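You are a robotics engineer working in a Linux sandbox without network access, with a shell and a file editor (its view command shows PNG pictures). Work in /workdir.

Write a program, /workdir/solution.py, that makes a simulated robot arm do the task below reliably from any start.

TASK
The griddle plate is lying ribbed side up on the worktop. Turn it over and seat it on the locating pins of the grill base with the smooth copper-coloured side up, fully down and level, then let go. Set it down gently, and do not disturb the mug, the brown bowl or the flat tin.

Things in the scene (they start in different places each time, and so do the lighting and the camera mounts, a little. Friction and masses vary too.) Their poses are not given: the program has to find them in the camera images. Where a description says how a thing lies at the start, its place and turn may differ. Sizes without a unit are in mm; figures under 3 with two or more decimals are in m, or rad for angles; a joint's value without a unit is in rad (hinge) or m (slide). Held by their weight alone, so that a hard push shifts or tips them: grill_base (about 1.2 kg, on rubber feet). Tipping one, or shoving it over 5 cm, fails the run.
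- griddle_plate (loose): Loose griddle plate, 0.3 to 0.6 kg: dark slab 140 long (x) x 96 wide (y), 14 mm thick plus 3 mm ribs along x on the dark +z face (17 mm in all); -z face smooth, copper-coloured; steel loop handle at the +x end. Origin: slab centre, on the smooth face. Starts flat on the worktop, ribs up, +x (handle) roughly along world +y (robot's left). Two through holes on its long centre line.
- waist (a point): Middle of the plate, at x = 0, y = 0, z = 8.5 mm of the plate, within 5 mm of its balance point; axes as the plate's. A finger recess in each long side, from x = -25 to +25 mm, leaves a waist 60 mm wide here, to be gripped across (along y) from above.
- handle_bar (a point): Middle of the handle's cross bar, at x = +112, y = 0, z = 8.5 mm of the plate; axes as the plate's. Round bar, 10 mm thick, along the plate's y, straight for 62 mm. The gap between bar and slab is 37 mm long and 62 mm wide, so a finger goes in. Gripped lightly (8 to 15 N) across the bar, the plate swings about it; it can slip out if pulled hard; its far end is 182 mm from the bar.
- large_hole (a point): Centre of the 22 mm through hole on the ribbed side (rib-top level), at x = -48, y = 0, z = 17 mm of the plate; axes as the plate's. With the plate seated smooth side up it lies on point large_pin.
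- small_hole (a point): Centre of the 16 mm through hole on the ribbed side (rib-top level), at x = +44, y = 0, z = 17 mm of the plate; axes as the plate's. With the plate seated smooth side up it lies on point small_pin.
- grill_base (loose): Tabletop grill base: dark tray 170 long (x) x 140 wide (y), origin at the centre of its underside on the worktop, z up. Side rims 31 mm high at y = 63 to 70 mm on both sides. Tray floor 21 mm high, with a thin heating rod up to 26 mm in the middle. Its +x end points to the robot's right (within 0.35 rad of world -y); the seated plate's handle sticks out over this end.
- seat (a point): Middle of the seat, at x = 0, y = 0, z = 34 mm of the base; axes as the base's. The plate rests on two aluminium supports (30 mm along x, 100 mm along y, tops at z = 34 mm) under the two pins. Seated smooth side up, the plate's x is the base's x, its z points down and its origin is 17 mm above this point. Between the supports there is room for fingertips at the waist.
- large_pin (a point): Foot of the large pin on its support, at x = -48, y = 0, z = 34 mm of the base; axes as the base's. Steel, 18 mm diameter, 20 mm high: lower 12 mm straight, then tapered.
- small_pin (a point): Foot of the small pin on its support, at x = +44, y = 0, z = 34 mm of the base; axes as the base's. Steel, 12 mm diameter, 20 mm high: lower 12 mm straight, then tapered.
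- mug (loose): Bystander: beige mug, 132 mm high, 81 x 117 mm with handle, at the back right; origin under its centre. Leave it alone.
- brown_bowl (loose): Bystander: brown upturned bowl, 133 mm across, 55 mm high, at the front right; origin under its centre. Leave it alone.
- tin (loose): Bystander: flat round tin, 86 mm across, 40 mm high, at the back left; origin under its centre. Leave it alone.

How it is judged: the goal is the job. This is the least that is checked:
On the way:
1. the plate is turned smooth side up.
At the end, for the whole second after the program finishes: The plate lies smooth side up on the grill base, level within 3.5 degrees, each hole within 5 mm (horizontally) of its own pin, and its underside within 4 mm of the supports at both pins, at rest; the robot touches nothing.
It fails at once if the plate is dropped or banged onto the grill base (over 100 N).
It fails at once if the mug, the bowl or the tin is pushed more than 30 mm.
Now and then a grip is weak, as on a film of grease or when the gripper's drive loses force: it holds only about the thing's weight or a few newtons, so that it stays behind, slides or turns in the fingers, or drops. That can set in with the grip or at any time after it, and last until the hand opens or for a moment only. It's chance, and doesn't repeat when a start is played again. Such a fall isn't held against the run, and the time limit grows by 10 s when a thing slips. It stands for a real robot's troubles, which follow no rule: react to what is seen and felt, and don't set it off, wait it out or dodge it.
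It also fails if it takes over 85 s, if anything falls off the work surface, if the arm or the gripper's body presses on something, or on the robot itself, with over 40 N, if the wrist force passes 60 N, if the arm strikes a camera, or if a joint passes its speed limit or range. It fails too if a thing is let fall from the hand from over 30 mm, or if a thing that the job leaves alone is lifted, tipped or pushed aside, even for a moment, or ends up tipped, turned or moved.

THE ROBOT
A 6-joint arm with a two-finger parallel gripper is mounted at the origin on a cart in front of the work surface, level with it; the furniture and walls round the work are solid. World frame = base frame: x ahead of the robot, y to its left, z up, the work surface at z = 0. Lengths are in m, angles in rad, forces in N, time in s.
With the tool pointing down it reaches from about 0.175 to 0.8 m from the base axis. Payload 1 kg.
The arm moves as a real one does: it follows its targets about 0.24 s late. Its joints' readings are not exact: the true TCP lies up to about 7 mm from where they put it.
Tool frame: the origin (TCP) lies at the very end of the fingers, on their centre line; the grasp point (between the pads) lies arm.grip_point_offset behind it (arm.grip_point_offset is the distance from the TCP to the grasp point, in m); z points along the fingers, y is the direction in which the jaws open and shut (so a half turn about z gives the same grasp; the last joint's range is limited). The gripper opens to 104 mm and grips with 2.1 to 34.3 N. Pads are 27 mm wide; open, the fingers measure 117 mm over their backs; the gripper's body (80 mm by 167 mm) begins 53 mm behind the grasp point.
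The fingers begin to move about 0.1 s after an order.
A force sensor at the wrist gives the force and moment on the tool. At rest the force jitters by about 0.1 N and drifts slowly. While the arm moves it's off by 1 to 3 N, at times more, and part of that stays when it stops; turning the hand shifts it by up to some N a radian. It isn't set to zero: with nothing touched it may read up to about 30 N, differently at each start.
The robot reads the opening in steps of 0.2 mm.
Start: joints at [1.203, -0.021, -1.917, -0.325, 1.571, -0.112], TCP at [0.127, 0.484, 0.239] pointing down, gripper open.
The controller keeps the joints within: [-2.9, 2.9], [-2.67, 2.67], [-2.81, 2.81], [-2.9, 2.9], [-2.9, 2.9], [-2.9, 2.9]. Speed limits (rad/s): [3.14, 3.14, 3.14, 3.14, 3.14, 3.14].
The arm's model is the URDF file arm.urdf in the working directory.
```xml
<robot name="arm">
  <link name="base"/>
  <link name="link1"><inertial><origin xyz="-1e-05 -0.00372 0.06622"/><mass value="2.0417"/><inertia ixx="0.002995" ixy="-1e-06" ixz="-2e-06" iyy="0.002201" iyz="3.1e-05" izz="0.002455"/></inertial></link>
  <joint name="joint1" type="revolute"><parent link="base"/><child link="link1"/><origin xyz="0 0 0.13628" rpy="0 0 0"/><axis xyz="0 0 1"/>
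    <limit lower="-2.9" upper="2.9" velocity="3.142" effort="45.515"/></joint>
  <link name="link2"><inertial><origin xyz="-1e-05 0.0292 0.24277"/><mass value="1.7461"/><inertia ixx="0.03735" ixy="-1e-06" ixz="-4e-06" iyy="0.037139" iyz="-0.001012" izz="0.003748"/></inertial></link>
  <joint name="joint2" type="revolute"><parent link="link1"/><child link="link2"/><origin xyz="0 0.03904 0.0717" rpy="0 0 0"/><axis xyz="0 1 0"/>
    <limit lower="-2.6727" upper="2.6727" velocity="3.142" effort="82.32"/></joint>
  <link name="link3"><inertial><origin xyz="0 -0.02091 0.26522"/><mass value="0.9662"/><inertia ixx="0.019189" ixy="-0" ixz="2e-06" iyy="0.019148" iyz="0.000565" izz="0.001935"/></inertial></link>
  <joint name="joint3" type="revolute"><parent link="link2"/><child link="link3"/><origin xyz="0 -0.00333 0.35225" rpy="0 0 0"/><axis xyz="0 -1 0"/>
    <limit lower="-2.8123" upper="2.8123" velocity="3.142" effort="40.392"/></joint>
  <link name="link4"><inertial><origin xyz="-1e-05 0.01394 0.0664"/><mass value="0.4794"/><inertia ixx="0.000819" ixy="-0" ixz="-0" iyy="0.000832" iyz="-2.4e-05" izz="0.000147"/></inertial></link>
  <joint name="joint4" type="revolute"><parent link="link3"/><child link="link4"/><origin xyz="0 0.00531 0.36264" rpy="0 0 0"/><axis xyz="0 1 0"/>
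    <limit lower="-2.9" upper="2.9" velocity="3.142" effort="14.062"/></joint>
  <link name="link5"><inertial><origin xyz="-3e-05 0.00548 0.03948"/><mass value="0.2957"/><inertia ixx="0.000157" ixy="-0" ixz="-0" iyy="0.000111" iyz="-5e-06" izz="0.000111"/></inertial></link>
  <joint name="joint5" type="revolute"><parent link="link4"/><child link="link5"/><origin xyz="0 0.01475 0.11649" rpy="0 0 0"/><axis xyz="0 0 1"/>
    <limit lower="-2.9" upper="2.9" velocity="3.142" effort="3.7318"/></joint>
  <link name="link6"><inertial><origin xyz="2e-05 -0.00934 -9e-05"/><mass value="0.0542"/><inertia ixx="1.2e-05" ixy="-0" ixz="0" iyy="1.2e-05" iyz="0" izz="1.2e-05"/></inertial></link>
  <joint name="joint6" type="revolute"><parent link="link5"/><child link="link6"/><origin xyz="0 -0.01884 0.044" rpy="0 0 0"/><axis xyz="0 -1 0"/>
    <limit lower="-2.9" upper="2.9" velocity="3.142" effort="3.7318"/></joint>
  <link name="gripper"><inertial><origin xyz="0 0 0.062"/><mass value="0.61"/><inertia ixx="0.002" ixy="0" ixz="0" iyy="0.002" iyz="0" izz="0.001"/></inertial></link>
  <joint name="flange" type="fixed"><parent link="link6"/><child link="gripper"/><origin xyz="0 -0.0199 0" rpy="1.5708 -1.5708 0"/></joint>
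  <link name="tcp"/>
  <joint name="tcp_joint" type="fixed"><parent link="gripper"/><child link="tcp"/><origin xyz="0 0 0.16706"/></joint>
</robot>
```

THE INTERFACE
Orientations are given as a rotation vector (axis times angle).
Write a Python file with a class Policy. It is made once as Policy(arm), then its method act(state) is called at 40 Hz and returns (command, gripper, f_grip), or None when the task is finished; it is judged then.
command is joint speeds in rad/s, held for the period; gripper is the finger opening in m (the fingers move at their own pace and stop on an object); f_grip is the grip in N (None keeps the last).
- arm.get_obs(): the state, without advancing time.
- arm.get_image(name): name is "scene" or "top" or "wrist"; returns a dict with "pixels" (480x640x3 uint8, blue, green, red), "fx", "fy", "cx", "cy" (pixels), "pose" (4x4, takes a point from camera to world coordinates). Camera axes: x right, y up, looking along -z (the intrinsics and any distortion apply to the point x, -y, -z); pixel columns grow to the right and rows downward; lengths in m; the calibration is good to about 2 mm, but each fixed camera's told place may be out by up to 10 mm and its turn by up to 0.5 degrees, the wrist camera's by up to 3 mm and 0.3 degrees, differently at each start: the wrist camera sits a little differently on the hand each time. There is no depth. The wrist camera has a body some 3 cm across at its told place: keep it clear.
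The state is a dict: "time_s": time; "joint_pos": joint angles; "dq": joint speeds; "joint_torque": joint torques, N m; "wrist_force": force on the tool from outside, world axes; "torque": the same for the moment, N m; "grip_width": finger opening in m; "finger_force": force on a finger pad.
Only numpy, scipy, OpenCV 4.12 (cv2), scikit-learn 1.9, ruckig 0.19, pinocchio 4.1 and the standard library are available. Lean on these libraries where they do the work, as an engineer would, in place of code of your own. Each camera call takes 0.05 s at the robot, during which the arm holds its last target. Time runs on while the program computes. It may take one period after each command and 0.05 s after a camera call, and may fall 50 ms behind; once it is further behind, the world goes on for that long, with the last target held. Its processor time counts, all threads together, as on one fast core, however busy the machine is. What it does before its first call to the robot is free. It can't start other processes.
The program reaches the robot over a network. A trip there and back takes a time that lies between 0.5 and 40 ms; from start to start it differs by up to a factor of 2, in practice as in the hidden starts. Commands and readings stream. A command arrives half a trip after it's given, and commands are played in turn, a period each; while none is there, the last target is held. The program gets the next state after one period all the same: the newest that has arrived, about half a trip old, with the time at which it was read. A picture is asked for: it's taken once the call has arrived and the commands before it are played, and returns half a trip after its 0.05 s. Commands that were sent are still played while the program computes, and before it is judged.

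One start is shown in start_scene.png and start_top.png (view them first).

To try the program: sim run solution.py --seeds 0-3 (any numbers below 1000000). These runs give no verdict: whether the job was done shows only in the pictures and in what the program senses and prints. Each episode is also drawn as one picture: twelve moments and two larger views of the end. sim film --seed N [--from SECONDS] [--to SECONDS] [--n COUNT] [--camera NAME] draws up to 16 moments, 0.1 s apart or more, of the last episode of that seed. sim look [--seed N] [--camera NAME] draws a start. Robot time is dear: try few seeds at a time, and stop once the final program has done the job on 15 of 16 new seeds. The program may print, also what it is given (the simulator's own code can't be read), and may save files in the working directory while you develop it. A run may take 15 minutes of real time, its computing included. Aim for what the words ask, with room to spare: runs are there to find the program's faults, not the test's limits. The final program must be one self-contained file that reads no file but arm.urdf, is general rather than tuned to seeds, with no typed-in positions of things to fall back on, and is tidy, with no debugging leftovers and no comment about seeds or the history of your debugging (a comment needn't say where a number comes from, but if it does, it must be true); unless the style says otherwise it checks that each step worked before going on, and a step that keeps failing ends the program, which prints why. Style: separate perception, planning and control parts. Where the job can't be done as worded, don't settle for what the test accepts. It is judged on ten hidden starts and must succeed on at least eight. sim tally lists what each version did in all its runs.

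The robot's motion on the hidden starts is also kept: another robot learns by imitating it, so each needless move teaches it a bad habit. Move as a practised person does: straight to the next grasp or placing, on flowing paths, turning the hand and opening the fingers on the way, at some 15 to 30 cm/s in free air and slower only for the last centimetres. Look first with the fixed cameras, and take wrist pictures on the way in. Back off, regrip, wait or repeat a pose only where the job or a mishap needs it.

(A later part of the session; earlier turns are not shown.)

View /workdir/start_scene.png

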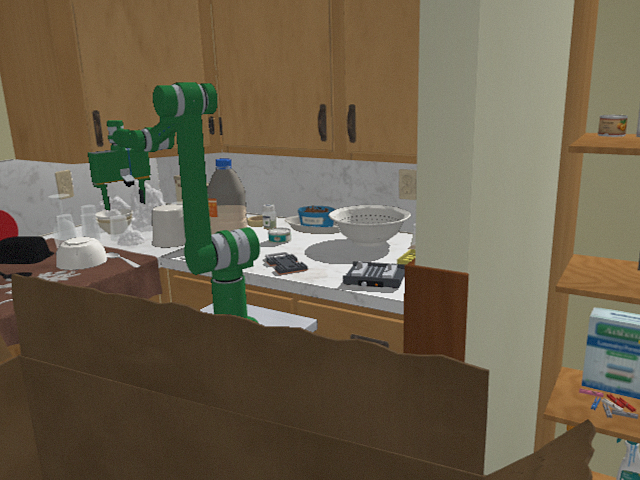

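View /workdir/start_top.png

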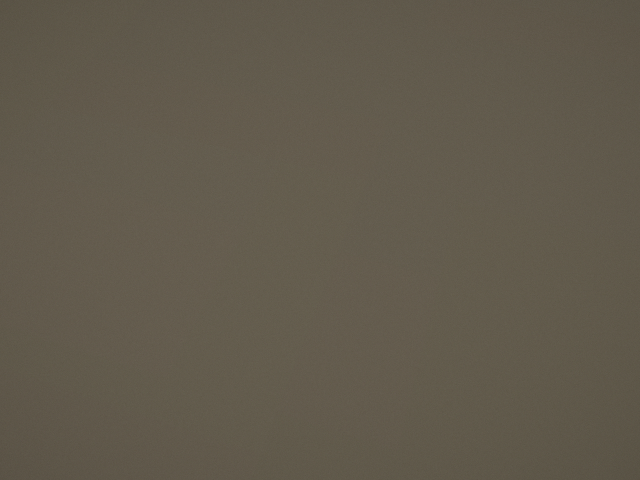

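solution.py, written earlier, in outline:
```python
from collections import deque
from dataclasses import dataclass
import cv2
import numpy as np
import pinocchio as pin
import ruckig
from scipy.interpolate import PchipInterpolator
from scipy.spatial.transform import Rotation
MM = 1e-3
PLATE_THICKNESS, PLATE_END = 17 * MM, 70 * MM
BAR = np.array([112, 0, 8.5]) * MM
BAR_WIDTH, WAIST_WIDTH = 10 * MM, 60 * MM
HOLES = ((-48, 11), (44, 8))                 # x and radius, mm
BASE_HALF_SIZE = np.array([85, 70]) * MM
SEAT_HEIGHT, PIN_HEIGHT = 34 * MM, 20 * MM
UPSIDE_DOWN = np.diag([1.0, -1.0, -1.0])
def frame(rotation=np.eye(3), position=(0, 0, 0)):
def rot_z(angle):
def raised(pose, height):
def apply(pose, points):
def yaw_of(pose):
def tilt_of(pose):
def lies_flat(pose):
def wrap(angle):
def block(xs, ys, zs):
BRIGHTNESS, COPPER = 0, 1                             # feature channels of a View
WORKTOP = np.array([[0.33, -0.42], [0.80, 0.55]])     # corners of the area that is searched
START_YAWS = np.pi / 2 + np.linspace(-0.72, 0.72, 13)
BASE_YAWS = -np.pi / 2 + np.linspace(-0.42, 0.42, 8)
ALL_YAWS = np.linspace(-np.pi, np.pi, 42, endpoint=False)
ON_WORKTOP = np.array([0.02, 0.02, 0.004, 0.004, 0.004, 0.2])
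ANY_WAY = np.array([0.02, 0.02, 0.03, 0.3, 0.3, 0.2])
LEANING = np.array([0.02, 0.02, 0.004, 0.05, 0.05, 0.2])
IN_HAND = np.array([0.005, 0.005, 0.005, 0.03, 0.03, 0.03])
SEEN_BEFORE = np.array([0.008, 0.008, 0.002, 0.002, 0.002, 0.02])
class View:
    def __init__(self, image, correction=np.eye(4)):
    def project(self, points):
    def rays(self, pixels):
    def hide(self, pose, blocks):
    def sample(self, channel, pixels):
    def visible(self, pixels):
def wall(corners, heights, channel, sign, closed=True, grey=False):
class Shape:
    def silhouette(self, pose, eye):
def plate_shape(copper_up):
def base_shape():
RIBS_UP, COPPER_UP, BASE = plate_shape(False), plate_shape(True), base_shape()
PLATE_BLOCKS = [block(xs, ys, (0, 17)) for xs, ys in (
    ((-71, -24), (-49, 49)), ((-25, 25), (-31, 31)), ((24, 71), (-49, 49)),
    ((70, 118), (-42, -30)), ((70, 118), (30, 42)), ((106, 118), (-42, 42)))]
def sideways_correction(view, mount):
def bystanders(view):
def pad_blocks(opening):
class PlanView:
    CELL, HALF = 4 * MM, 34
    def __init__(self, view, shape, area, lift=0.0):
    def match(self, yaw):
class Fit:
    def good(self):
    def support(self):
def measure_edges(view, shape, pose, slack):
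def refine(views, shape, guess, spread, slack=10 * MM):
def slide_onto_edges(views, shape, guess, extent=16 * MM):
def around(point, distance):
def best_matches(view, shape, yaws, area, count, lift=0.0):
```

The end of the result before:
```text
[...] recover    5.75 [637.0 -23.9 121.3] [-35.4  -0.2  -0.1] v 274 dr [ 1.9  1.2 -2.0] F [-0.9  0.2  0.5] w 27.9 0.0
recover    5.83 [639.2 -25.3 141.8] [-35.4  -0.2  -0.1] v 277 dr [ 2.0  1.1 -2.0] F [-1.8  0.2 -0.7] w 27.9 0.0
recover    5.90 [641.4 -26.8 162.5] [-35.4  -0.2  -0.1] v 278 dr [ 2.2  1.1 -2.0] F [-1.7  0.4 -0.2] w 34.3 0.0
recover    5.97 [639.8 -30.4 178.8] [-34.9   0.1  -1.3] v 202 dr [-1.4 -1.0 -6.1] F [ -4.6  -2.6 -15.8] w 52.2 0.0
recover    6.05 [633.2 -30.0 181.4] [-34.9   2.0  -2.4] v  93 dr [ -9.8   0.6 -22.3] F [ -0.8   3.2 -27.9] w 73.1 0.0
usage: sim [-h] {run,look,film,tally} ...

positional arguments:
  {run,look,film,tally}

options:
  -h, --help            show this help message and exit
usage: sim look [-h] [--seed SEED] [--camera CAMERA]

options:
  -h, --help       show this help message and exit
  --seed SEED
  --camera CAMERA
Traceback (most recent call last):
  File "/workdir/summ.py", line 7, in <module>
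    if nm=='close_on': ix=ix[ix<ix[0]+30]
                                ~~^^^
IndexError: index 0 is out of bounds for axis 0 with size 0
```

```bash
cd /workdir && sim film --seed 106 --from 4.6 --to 6.1 --n 4 --camera scene; sim look --seed 106 --camera scene; python3 - <<'E'
import pickle,numpy as np
from solution import *
np.set_printoptions(precision=3,suppress=True,linewidth=200)
I,L,F=pickle.load(open('d/r31_122.pkl','rb'))
k=Kinematics()
print(np.linalg.inv(k.forward(np.array(I[1]['st']['joint_pos'])))@I[1]['pose'])
print(I[0]['pose'],I[0]['fx'],I[1]['fx'])
F0=L[0][1]['wrist_force'];M0=L[0][1]['torque']
for t0,ts in((4.15,(4.5,4.7)),(5.8,(6.0,6.1))):
  r=min(L,key=lambda l:abs(l[1]['time_s']-t0))[1]
  for t in ts:
    s=min(L,key=lambda l:abs(l[1]['time_s']-t))[1]
    f=s['wrist_force']-r['wrist_force'];m=s['torque']-r['torque']
    print(t,f,m,'closest pt',np.cross(f,m)/(f@f),'jt',s['joint_torque']-r['joint_torque'])
    k.forward(np.array(s['joint_pos']));print([k.data.oMi[i].translation for i in range(2,7)])
cv2.imwrite('t.png',cv2.resize(I[0]['pixels'][60:330,150:450],None,fx=4,fy=4,interpolation=cv2.INTER_CUBIC))
E
```

View /workdir/t.png

```text
picture: /workdir/pics/part_1_106.png
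picture: /workdir/pics/look_19.png
[[-0.     0.961  0.276  0.073]
 [ 1.     0.001 -0.     0.017]
 [-0.001  0.276 -0.961 -0.147]
 [ 0.     0.     0.     1.   ]]
[[ 0.502  0.258 -0.825 -1.014]
 [-0.865  0.136 -0.484 -0.905]
 [-0.013  0.956  0.292  0.606]
 [ 0.     0.     0.     1.   ]] 580.5170706256525 529.1452800042136
4.5 [-18.137   0.644  23.728] [1.054 0.73  0.879] closest pt [-0.019  0.046 -0.016] jt [ 0.043 12.203 -3.608  2.733 -0.821  0.713]
[array([0.004, 0.039, 0.208]), array([0.22 , 0.011, 0.485]), array([ 0.465, -0.012,  0.219]), array([ 0.582, -0.011,  0.223]), array([ 0.627, -0.016,  0.205])]
4.7 [-26.533  -0.367  30.142] [1.315 1.13  1.233] closest pt [-0.021  0.045 -0.018] jt [ 0.013 15.773 -3.619  3.246 -0.988  1.065]
[array([0.005, 0.039, 0.208]), array([0.222, 0.01 , 0.484]), array([ 0.464, -0.013,  0.215]), array([ 0.582, -0.012,  0.221]), array([ 0.626, -0.017,  0.204])]
6.0 [ -1.722   2.023 -19.819] [-0.697  1.005  0.174] closest pt [ 0.051  0.035 -0.001] jt [ -1.52  -13.764  11.918  -3.58    0.77    0.129]
[array([0.005, 0.039, 0.208]), array([0.149, 0.017, 0.529]), array([ 0.482, -0.021,  0.389]), array([ 0.6  , -0.022,  0.386]), array([ 0.643, -0.027,  0.366])]
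6.1 [ -0.729   4.581 -37.234] [-1.609  2.018  0.287] closest pt [0.054 0.043 0.004] jt [ -2.747 -25.574  20.651  -6.867   1.629   0.163]
[array([0.005, 0.039, 0.208]), array([0.148, 0.017, 0.529]), array([ 0.485, -0.021,  0.4  ]), array([ 0.602, -0.022,  0.392]), array([ 0.644, -0.028,  0.37 ])]
```

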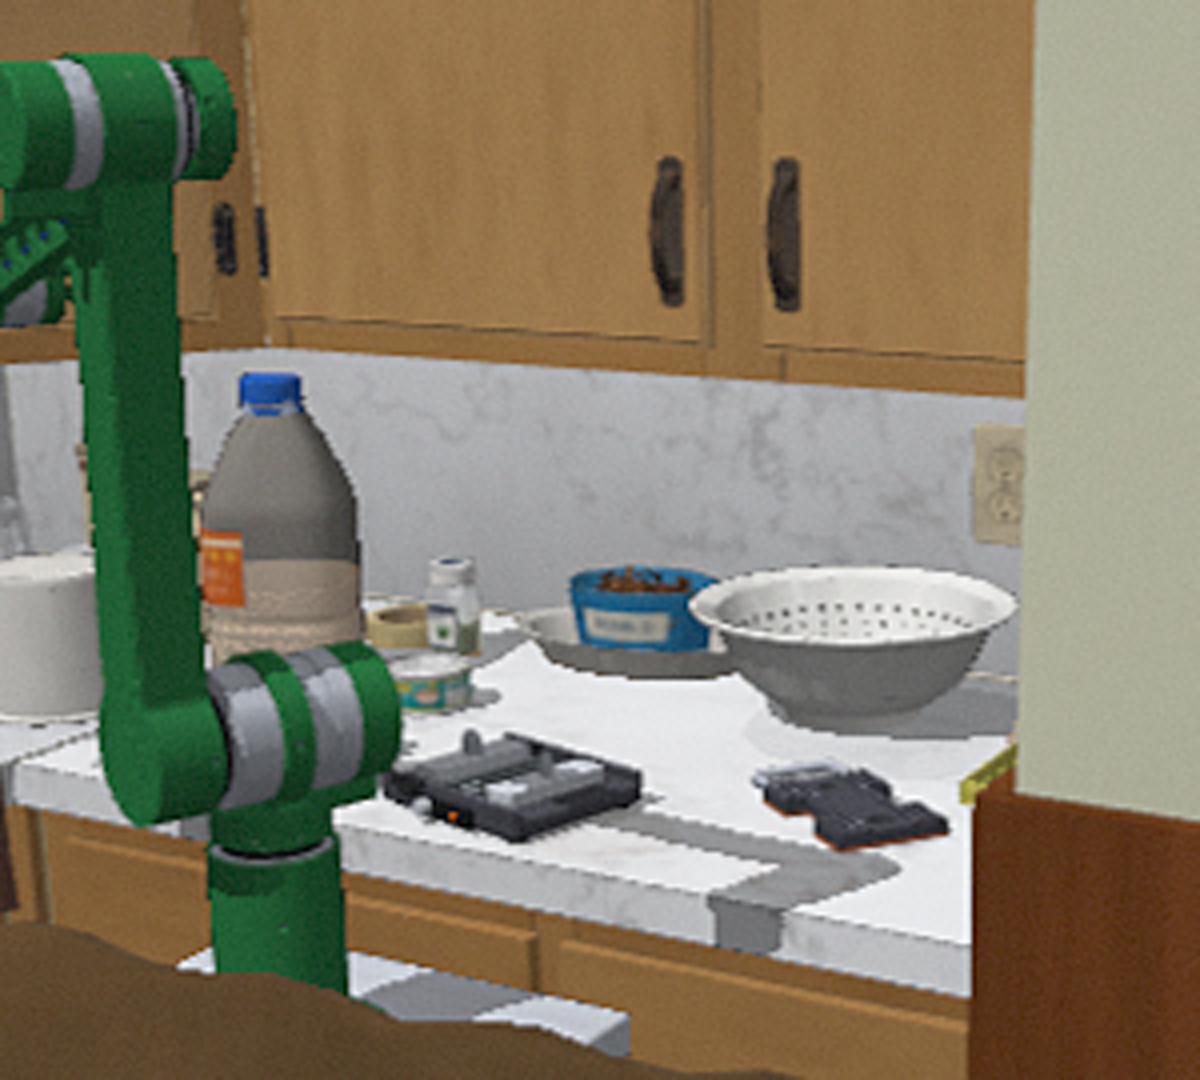

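```bash
cd /workdir && mkdir -p looks; time (for s in $(seq 200 247); do f=$(sim look --seed $s --camera scene | sed 's/picture: //'); cp $f looks/s$s.png; done); python3 - <<'E'
import cv2,numpy as np
print(cv2.imread('looks/s200.png').shape)
E
```

```text
(480, 640, 3)

real	4m5.620s
user	0m2.100s
sys	0m0.676s
```

```bash
cd /workdir && python3 - <<'E'
import cv2,numpy as np
for p in range(2):
  W=[]
  for s in range(200+24*p,224+24*p):
    o=cv2.resize(cv2.imread(f'looks/s{s}.png')[130:320,170:420],None,fx=1.6,fy=1.6,interpolation=cv2.INTER_CUBIC)
    W.append(cv2.putText(o,str(s),(5,20),0,.6,(0,255,255),2))
  cv2.imwrite(f't{p}.png',np.vstack([np.hstack(W[i:i+5]+[W[0]*0]*(5-len(W[i:i+5]))) for i in range(0,24,5)]))
E
```

View /workdir/t0.png

View /workdir/t1.png

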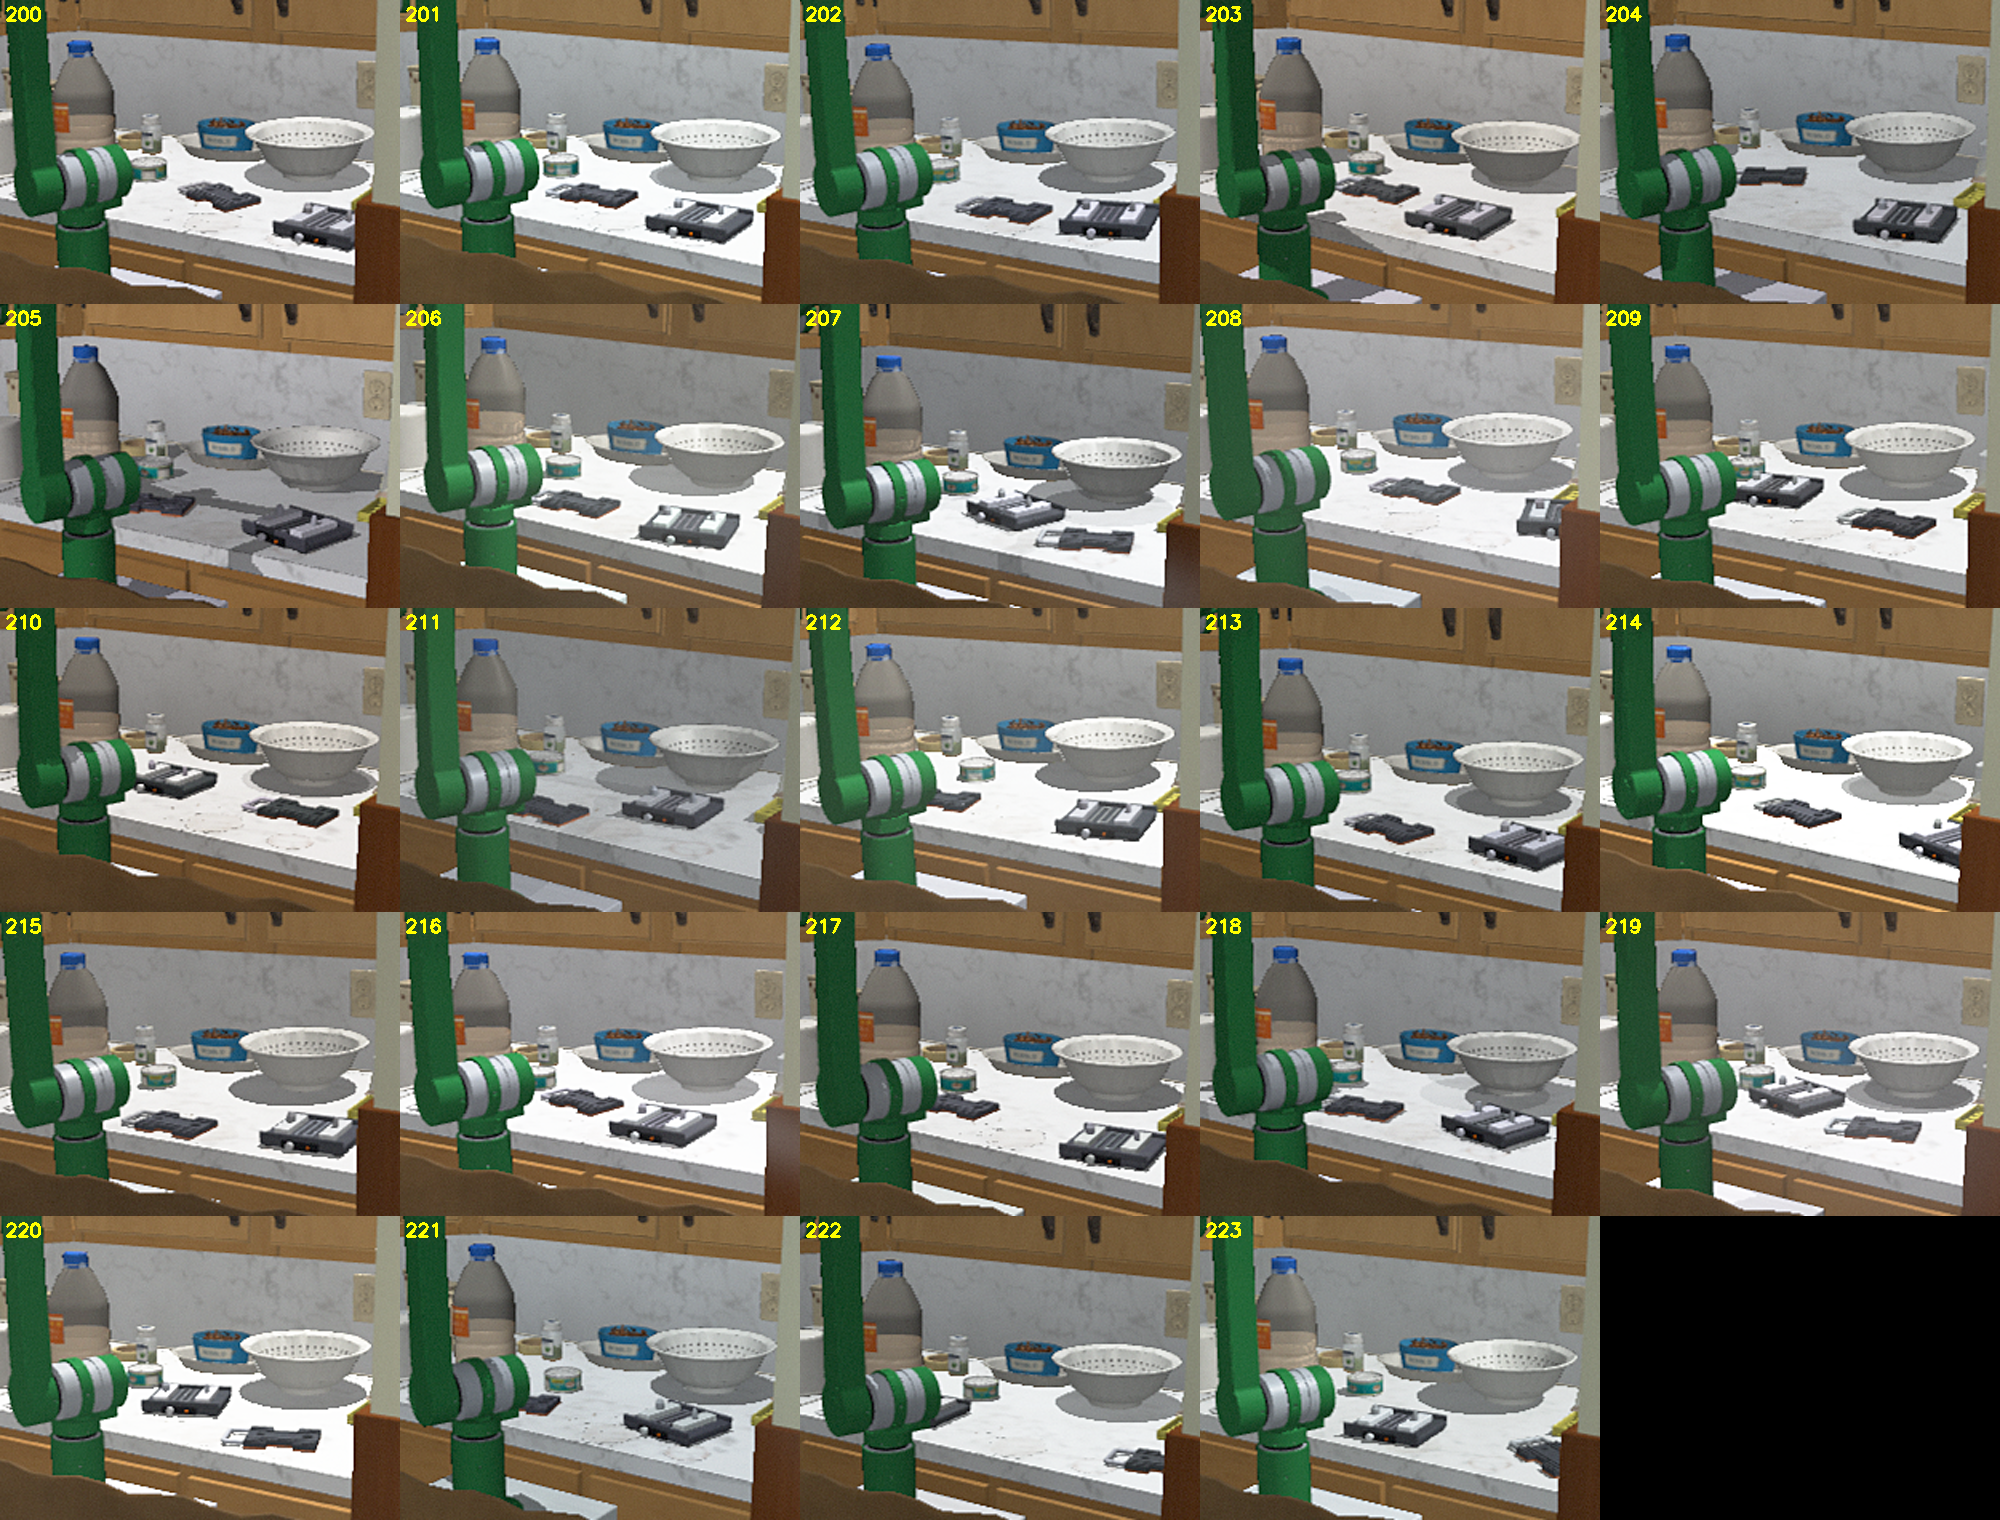

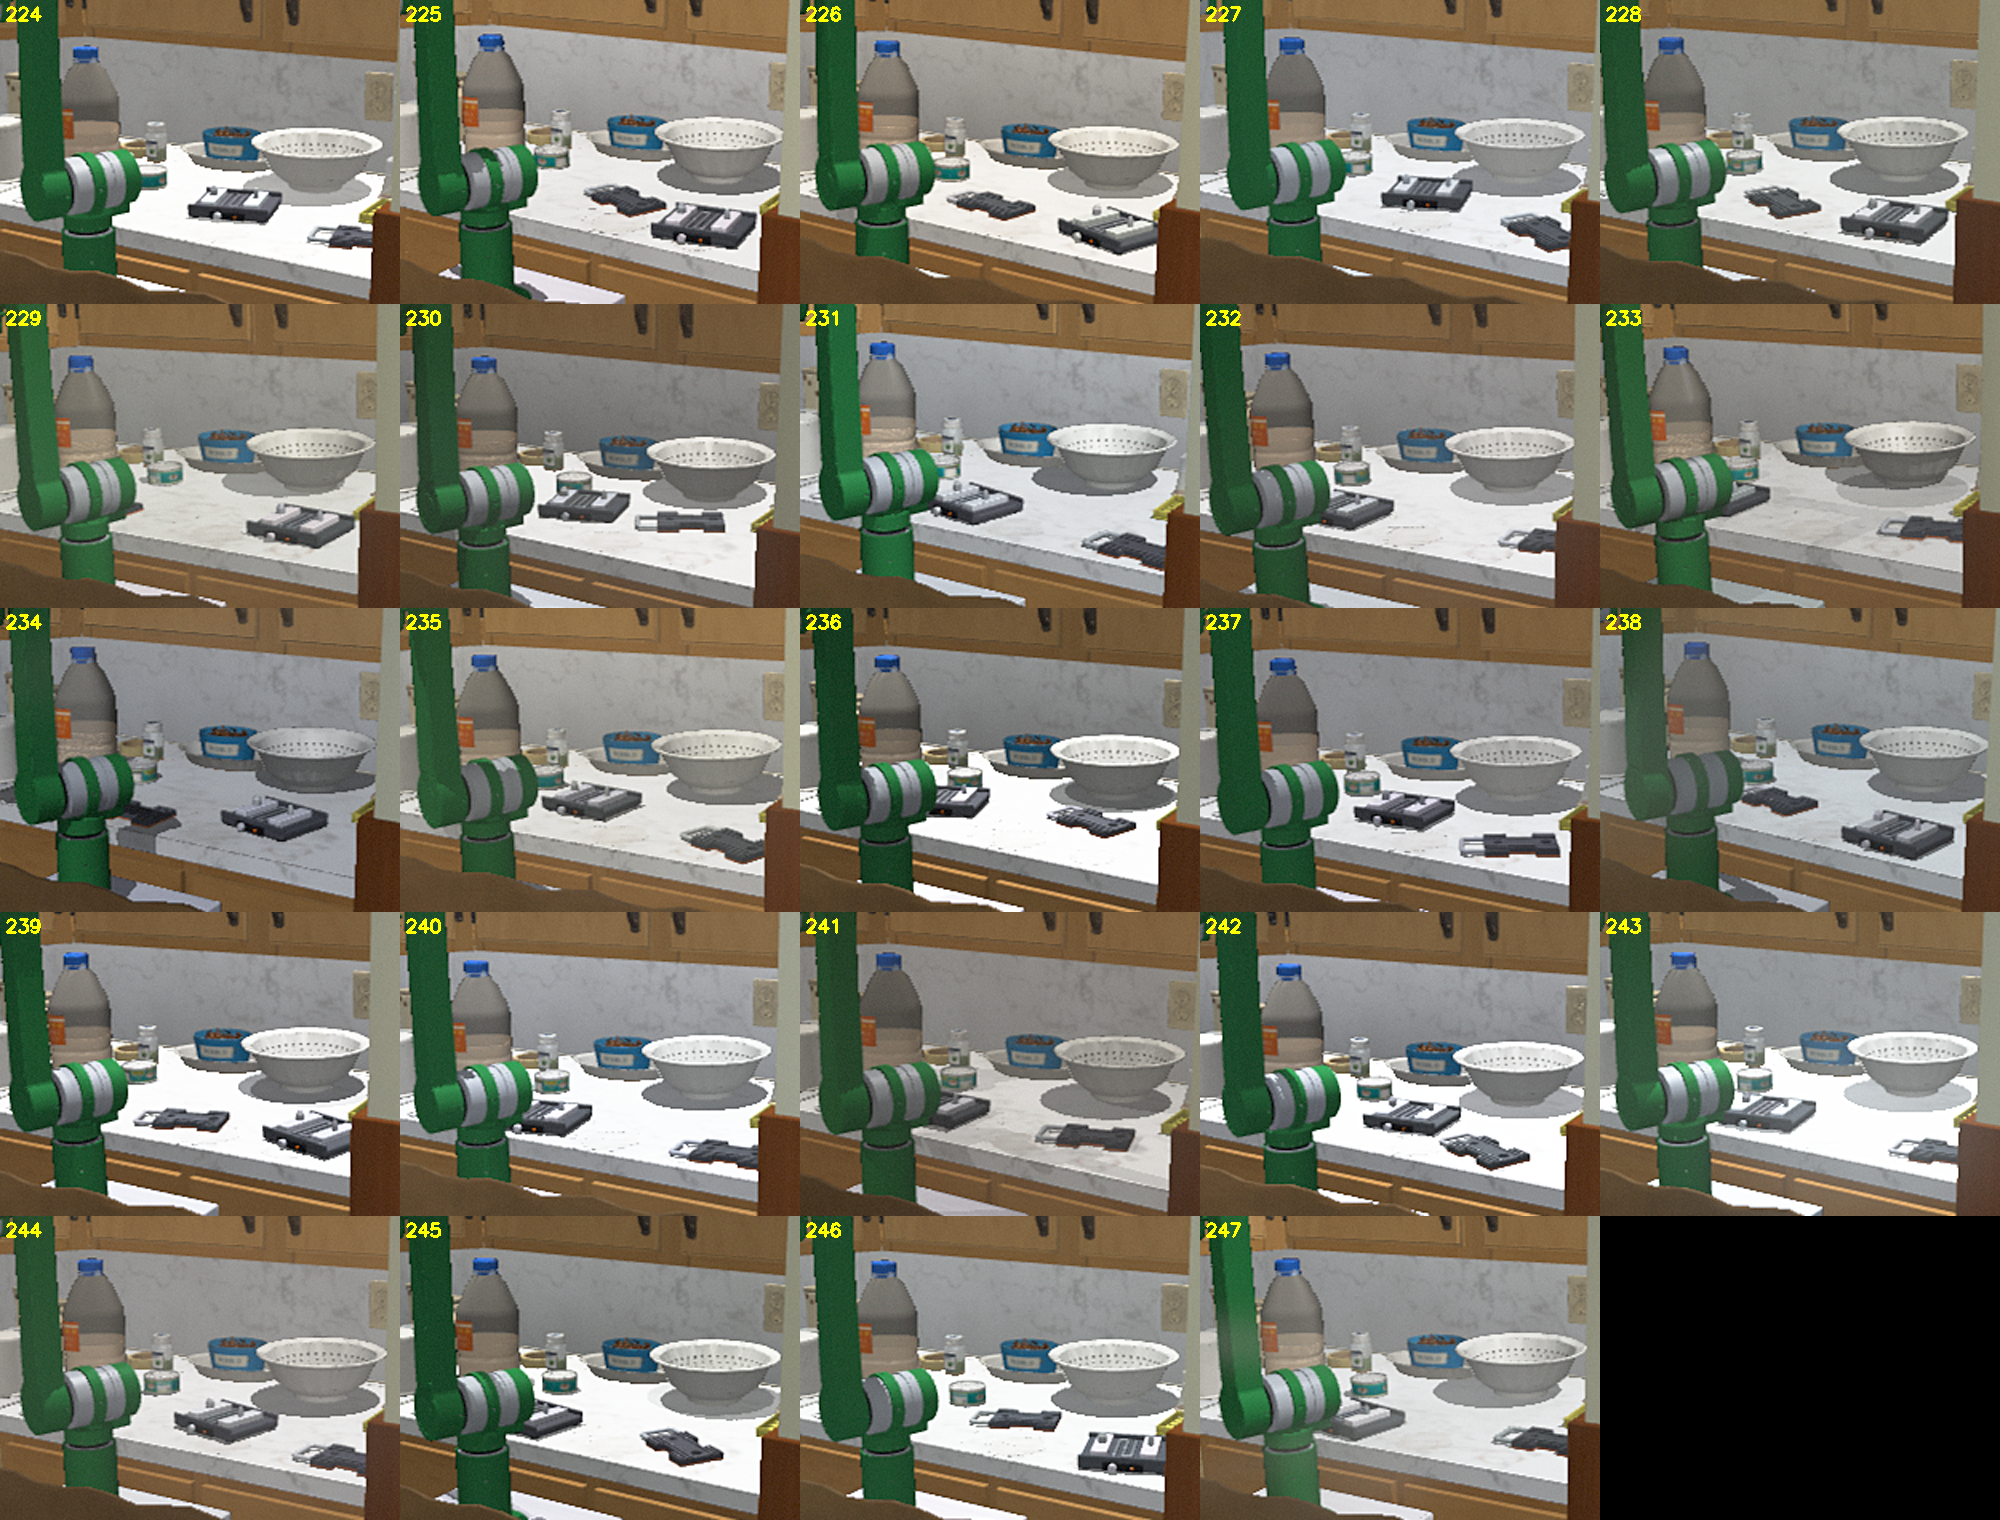

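```bash
cd /workdir && python3 - <<'E'
import pickle,numpy as np,glob
from solution import *
np.set_printoptions(precision=3,suppress=True,linewidth=200)
I,L,F=pickle.load(open('d/r31_122.pkl','rb'))
from scipy.optimize import least_squares
sc=View(I[0]); w=View(I[3])
cv2.imwrite('t.png',np.hstack([I[3]['pixels'],I[2]['pixels']]))
P=lambda a: np.array(a,float)/4+[150-0.375,60-.375]
rim=P([(690,607),(720,585),(790,570),(860,566),(930,571),(990,587),(1018,606),(990,628),(930,642),(860,647),(790,642),(720,627)])
for h in (.08,.09,.1,.11,.12):
  r=sc.rays(rim);p=sc.eye+r*(h-sc.eye[2])/r[:,2:]
  s=least_squares(lambda c:np.linalg.norm(p[:,:2]-c[:2],axis=1)-c[2],[.8,0,.1]);print(h,s.x)
def at(px,h):
  r=sc.rays(P(px));return sc.eye+r*(h-sc.eye[2])/r[:,2:]
print('colander foot',at([(860,730)],0))
print('front edge',at([(20,765),(340,815),(965,915)],0))
print('back edge',at([(960,673),(1020,677),(370,597),(490,610)],0))
for h in (.32,.33,.34,.35,.36,.38): print('cab',h,at([(270,347),(700,375),(1020,398)],h)[:,:2].ravel(),at([(190,353),(0,362)],h)[:,:2].ravel())
print('bottle foot',at([(280,690)],0))
for f in sorted(glob.glob('d/r*.pkl'),key=lambda f:int(f[3:].split('_')[0])):
  try: I,L,F=pickle.load(open(f,'rb'))
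  except Exception as e: continue
  g=[x for x in F if x[0]>1 and x[4]>.6]
  d=lambda n:next(((*x[2][:2,3].round(3),round(np.degrees(yaw_of(x[2])))) for x in g if x[1]==n),None)
  print(f,np.array(d('ribs')),np.array(d('base')))
E
```

View /workdir/t.png

```text
0.08 [0.938 0.084 0.16 ]
0.09 [0.901 0.066 0.157]
0.1 [0.864 0.047 0.154]
0.11 [0.827 0.028 0.151]
0.12 [0.79  0.009 0.148]
colander foot [[0.8   0.007 0.   ]]
front edge [[ 0.36   0.612  0.   ]
 [ 0.385  0.274  0.   ]
 [ 0.42  -0.269  0.   ]]
back edge [[ 1.022  0.009  0.   ]
 [ 1.035 -0.05   0.   ]
 [ 1.014  0.739  0.   ]
 [ 1.025  0.58   0.   ]]
cab 0.32 [ 0.745  0.628  0.754  0.144  0.749 -0.163] [0.677 0.67  0.55  0.792]
cab 0.33 [ 0.684  0.575  0.693  0.107  0.687 -0.189] [0.618 0.615 0.495 0.732]
cab 0.34 [ 0.622  0.521  0.631  0.071  0.626 -0.214] [0.559 0.56  0.441 0.673]
cab 0.35 [ 0.561  0.467  0.569  0.034  0.564 -0.24 ] [0.5   0.505 0.386 0.614]
cab 0.36 [ 0.499  0.414  0.507 -0.003  0.502 -0.266] [0.44  0.449 0.331 0.554]
cab 0.38 [ 0.376  0.307  0.383 -0.076  0.379 -0.318] [0.322 0.339 0.222 0.436]
bottle foot [[0.659 0.57  0.   ]]
d/r5_637.pkl [ 0.539  0.205 65.   ] [  0.476  -0.143 -80.   ]
d/r6_186.pkl [ 0.498 -0.136 91.   ] [  0.569   0.286 -70.   ]
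d/r7_186.pkl [ 0.498 -0.136 91.   ] [  0.569   0.286 -70.   ]
d/r8_637.pkl [ 0.539  0.205 65.   ] [  0.476  -0.143 -80.   ]
d/r9_581.pkl [ 0.452 -0.116 80.   ] [   0.512    0.144 -103.   ]
d/r10_47.pkl [ 0.546  0.135 85.   ] [   0.496   -0.112 -107.   ]
d/r11_286.pkl [ 0.506 -0.101 79.   ] [   0.508    0.153 -107.   ]
d/r12_1442.pkl [ 0.445  0.196 75.   ] [   0.506   -0.082 -102.   ]
d/r13_344.pkl [ 0.479 -0.038 96.   ] [  0.508   0.232 -76.   ]
d/r14_648.pkl [ 0.553  0.194 66.   ] [  0.503  -0.209 -96.   ]
d/r15_23.pkl [  0.457   0.215 108.   ] [  0.515  -0.169 -94.   ]
d/r16_643.pkl [ 0.507 -0.067 97.   ] [  0.556   0.243 -72.   ]
d/r17_648.pkl [ 0.553  0.194 66.   ] [  0.503  -0.215 -96.   ]
d/r18_303.pkl [ 0.54  -0.177 88.   ] [   0.547    0.345 -109.   ]
d/r19_1442.pkl [ 0.445  0.196 75.   ] [   0.506   -0.082 -102.   ]
d/r20_581.pkl [ 0.452 -0.116 80.   ] [   0.512    0.144 -103.   ]
d/r21_47.pkl [ 0.546  0.135 85.   ] [   0.496   -0.112 -107.   ]
d/r22_286.pkl [ 0.506 -0.101 79.   ] [   0.508    0.153 -107.   ]
d/r23_23.pkl [  0.457   0.215 108.   ] [  0.515  -0.169 -94.   ]
d/r24_581.pkl [ 0.452 -0.116 80.   ] [   0.512    0.144 -103.   ]
d/r25_648.pkl [ 0.553  0.194 66.   ] [  0.503  -0.215 -96.   ]
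d/r26_186.pkl [ 0.498 -0.136 91.   ] [  0.569   0.286 -70.   ]
d/r27_637.pkl [ 0.539  0.205 65.   ] [  0.476  -0.143 -80.   ]
d/r28_581.pkl [ 0.452 -0.117 80.   ] [   0.512    0.144 -103.   ]
d/r29_286.pkl [ 0.506 -0.1   79.   ] [   0.508    0.154 -107.   ]
d/r30_648.pkl [ 0.553  0.195 66.   ] [  0.503  -0.215 -96.   ]
d/r31_122.pkl [ 0.558 -0.108 55.   ] [   0.458    0.154 -104.   ]
```

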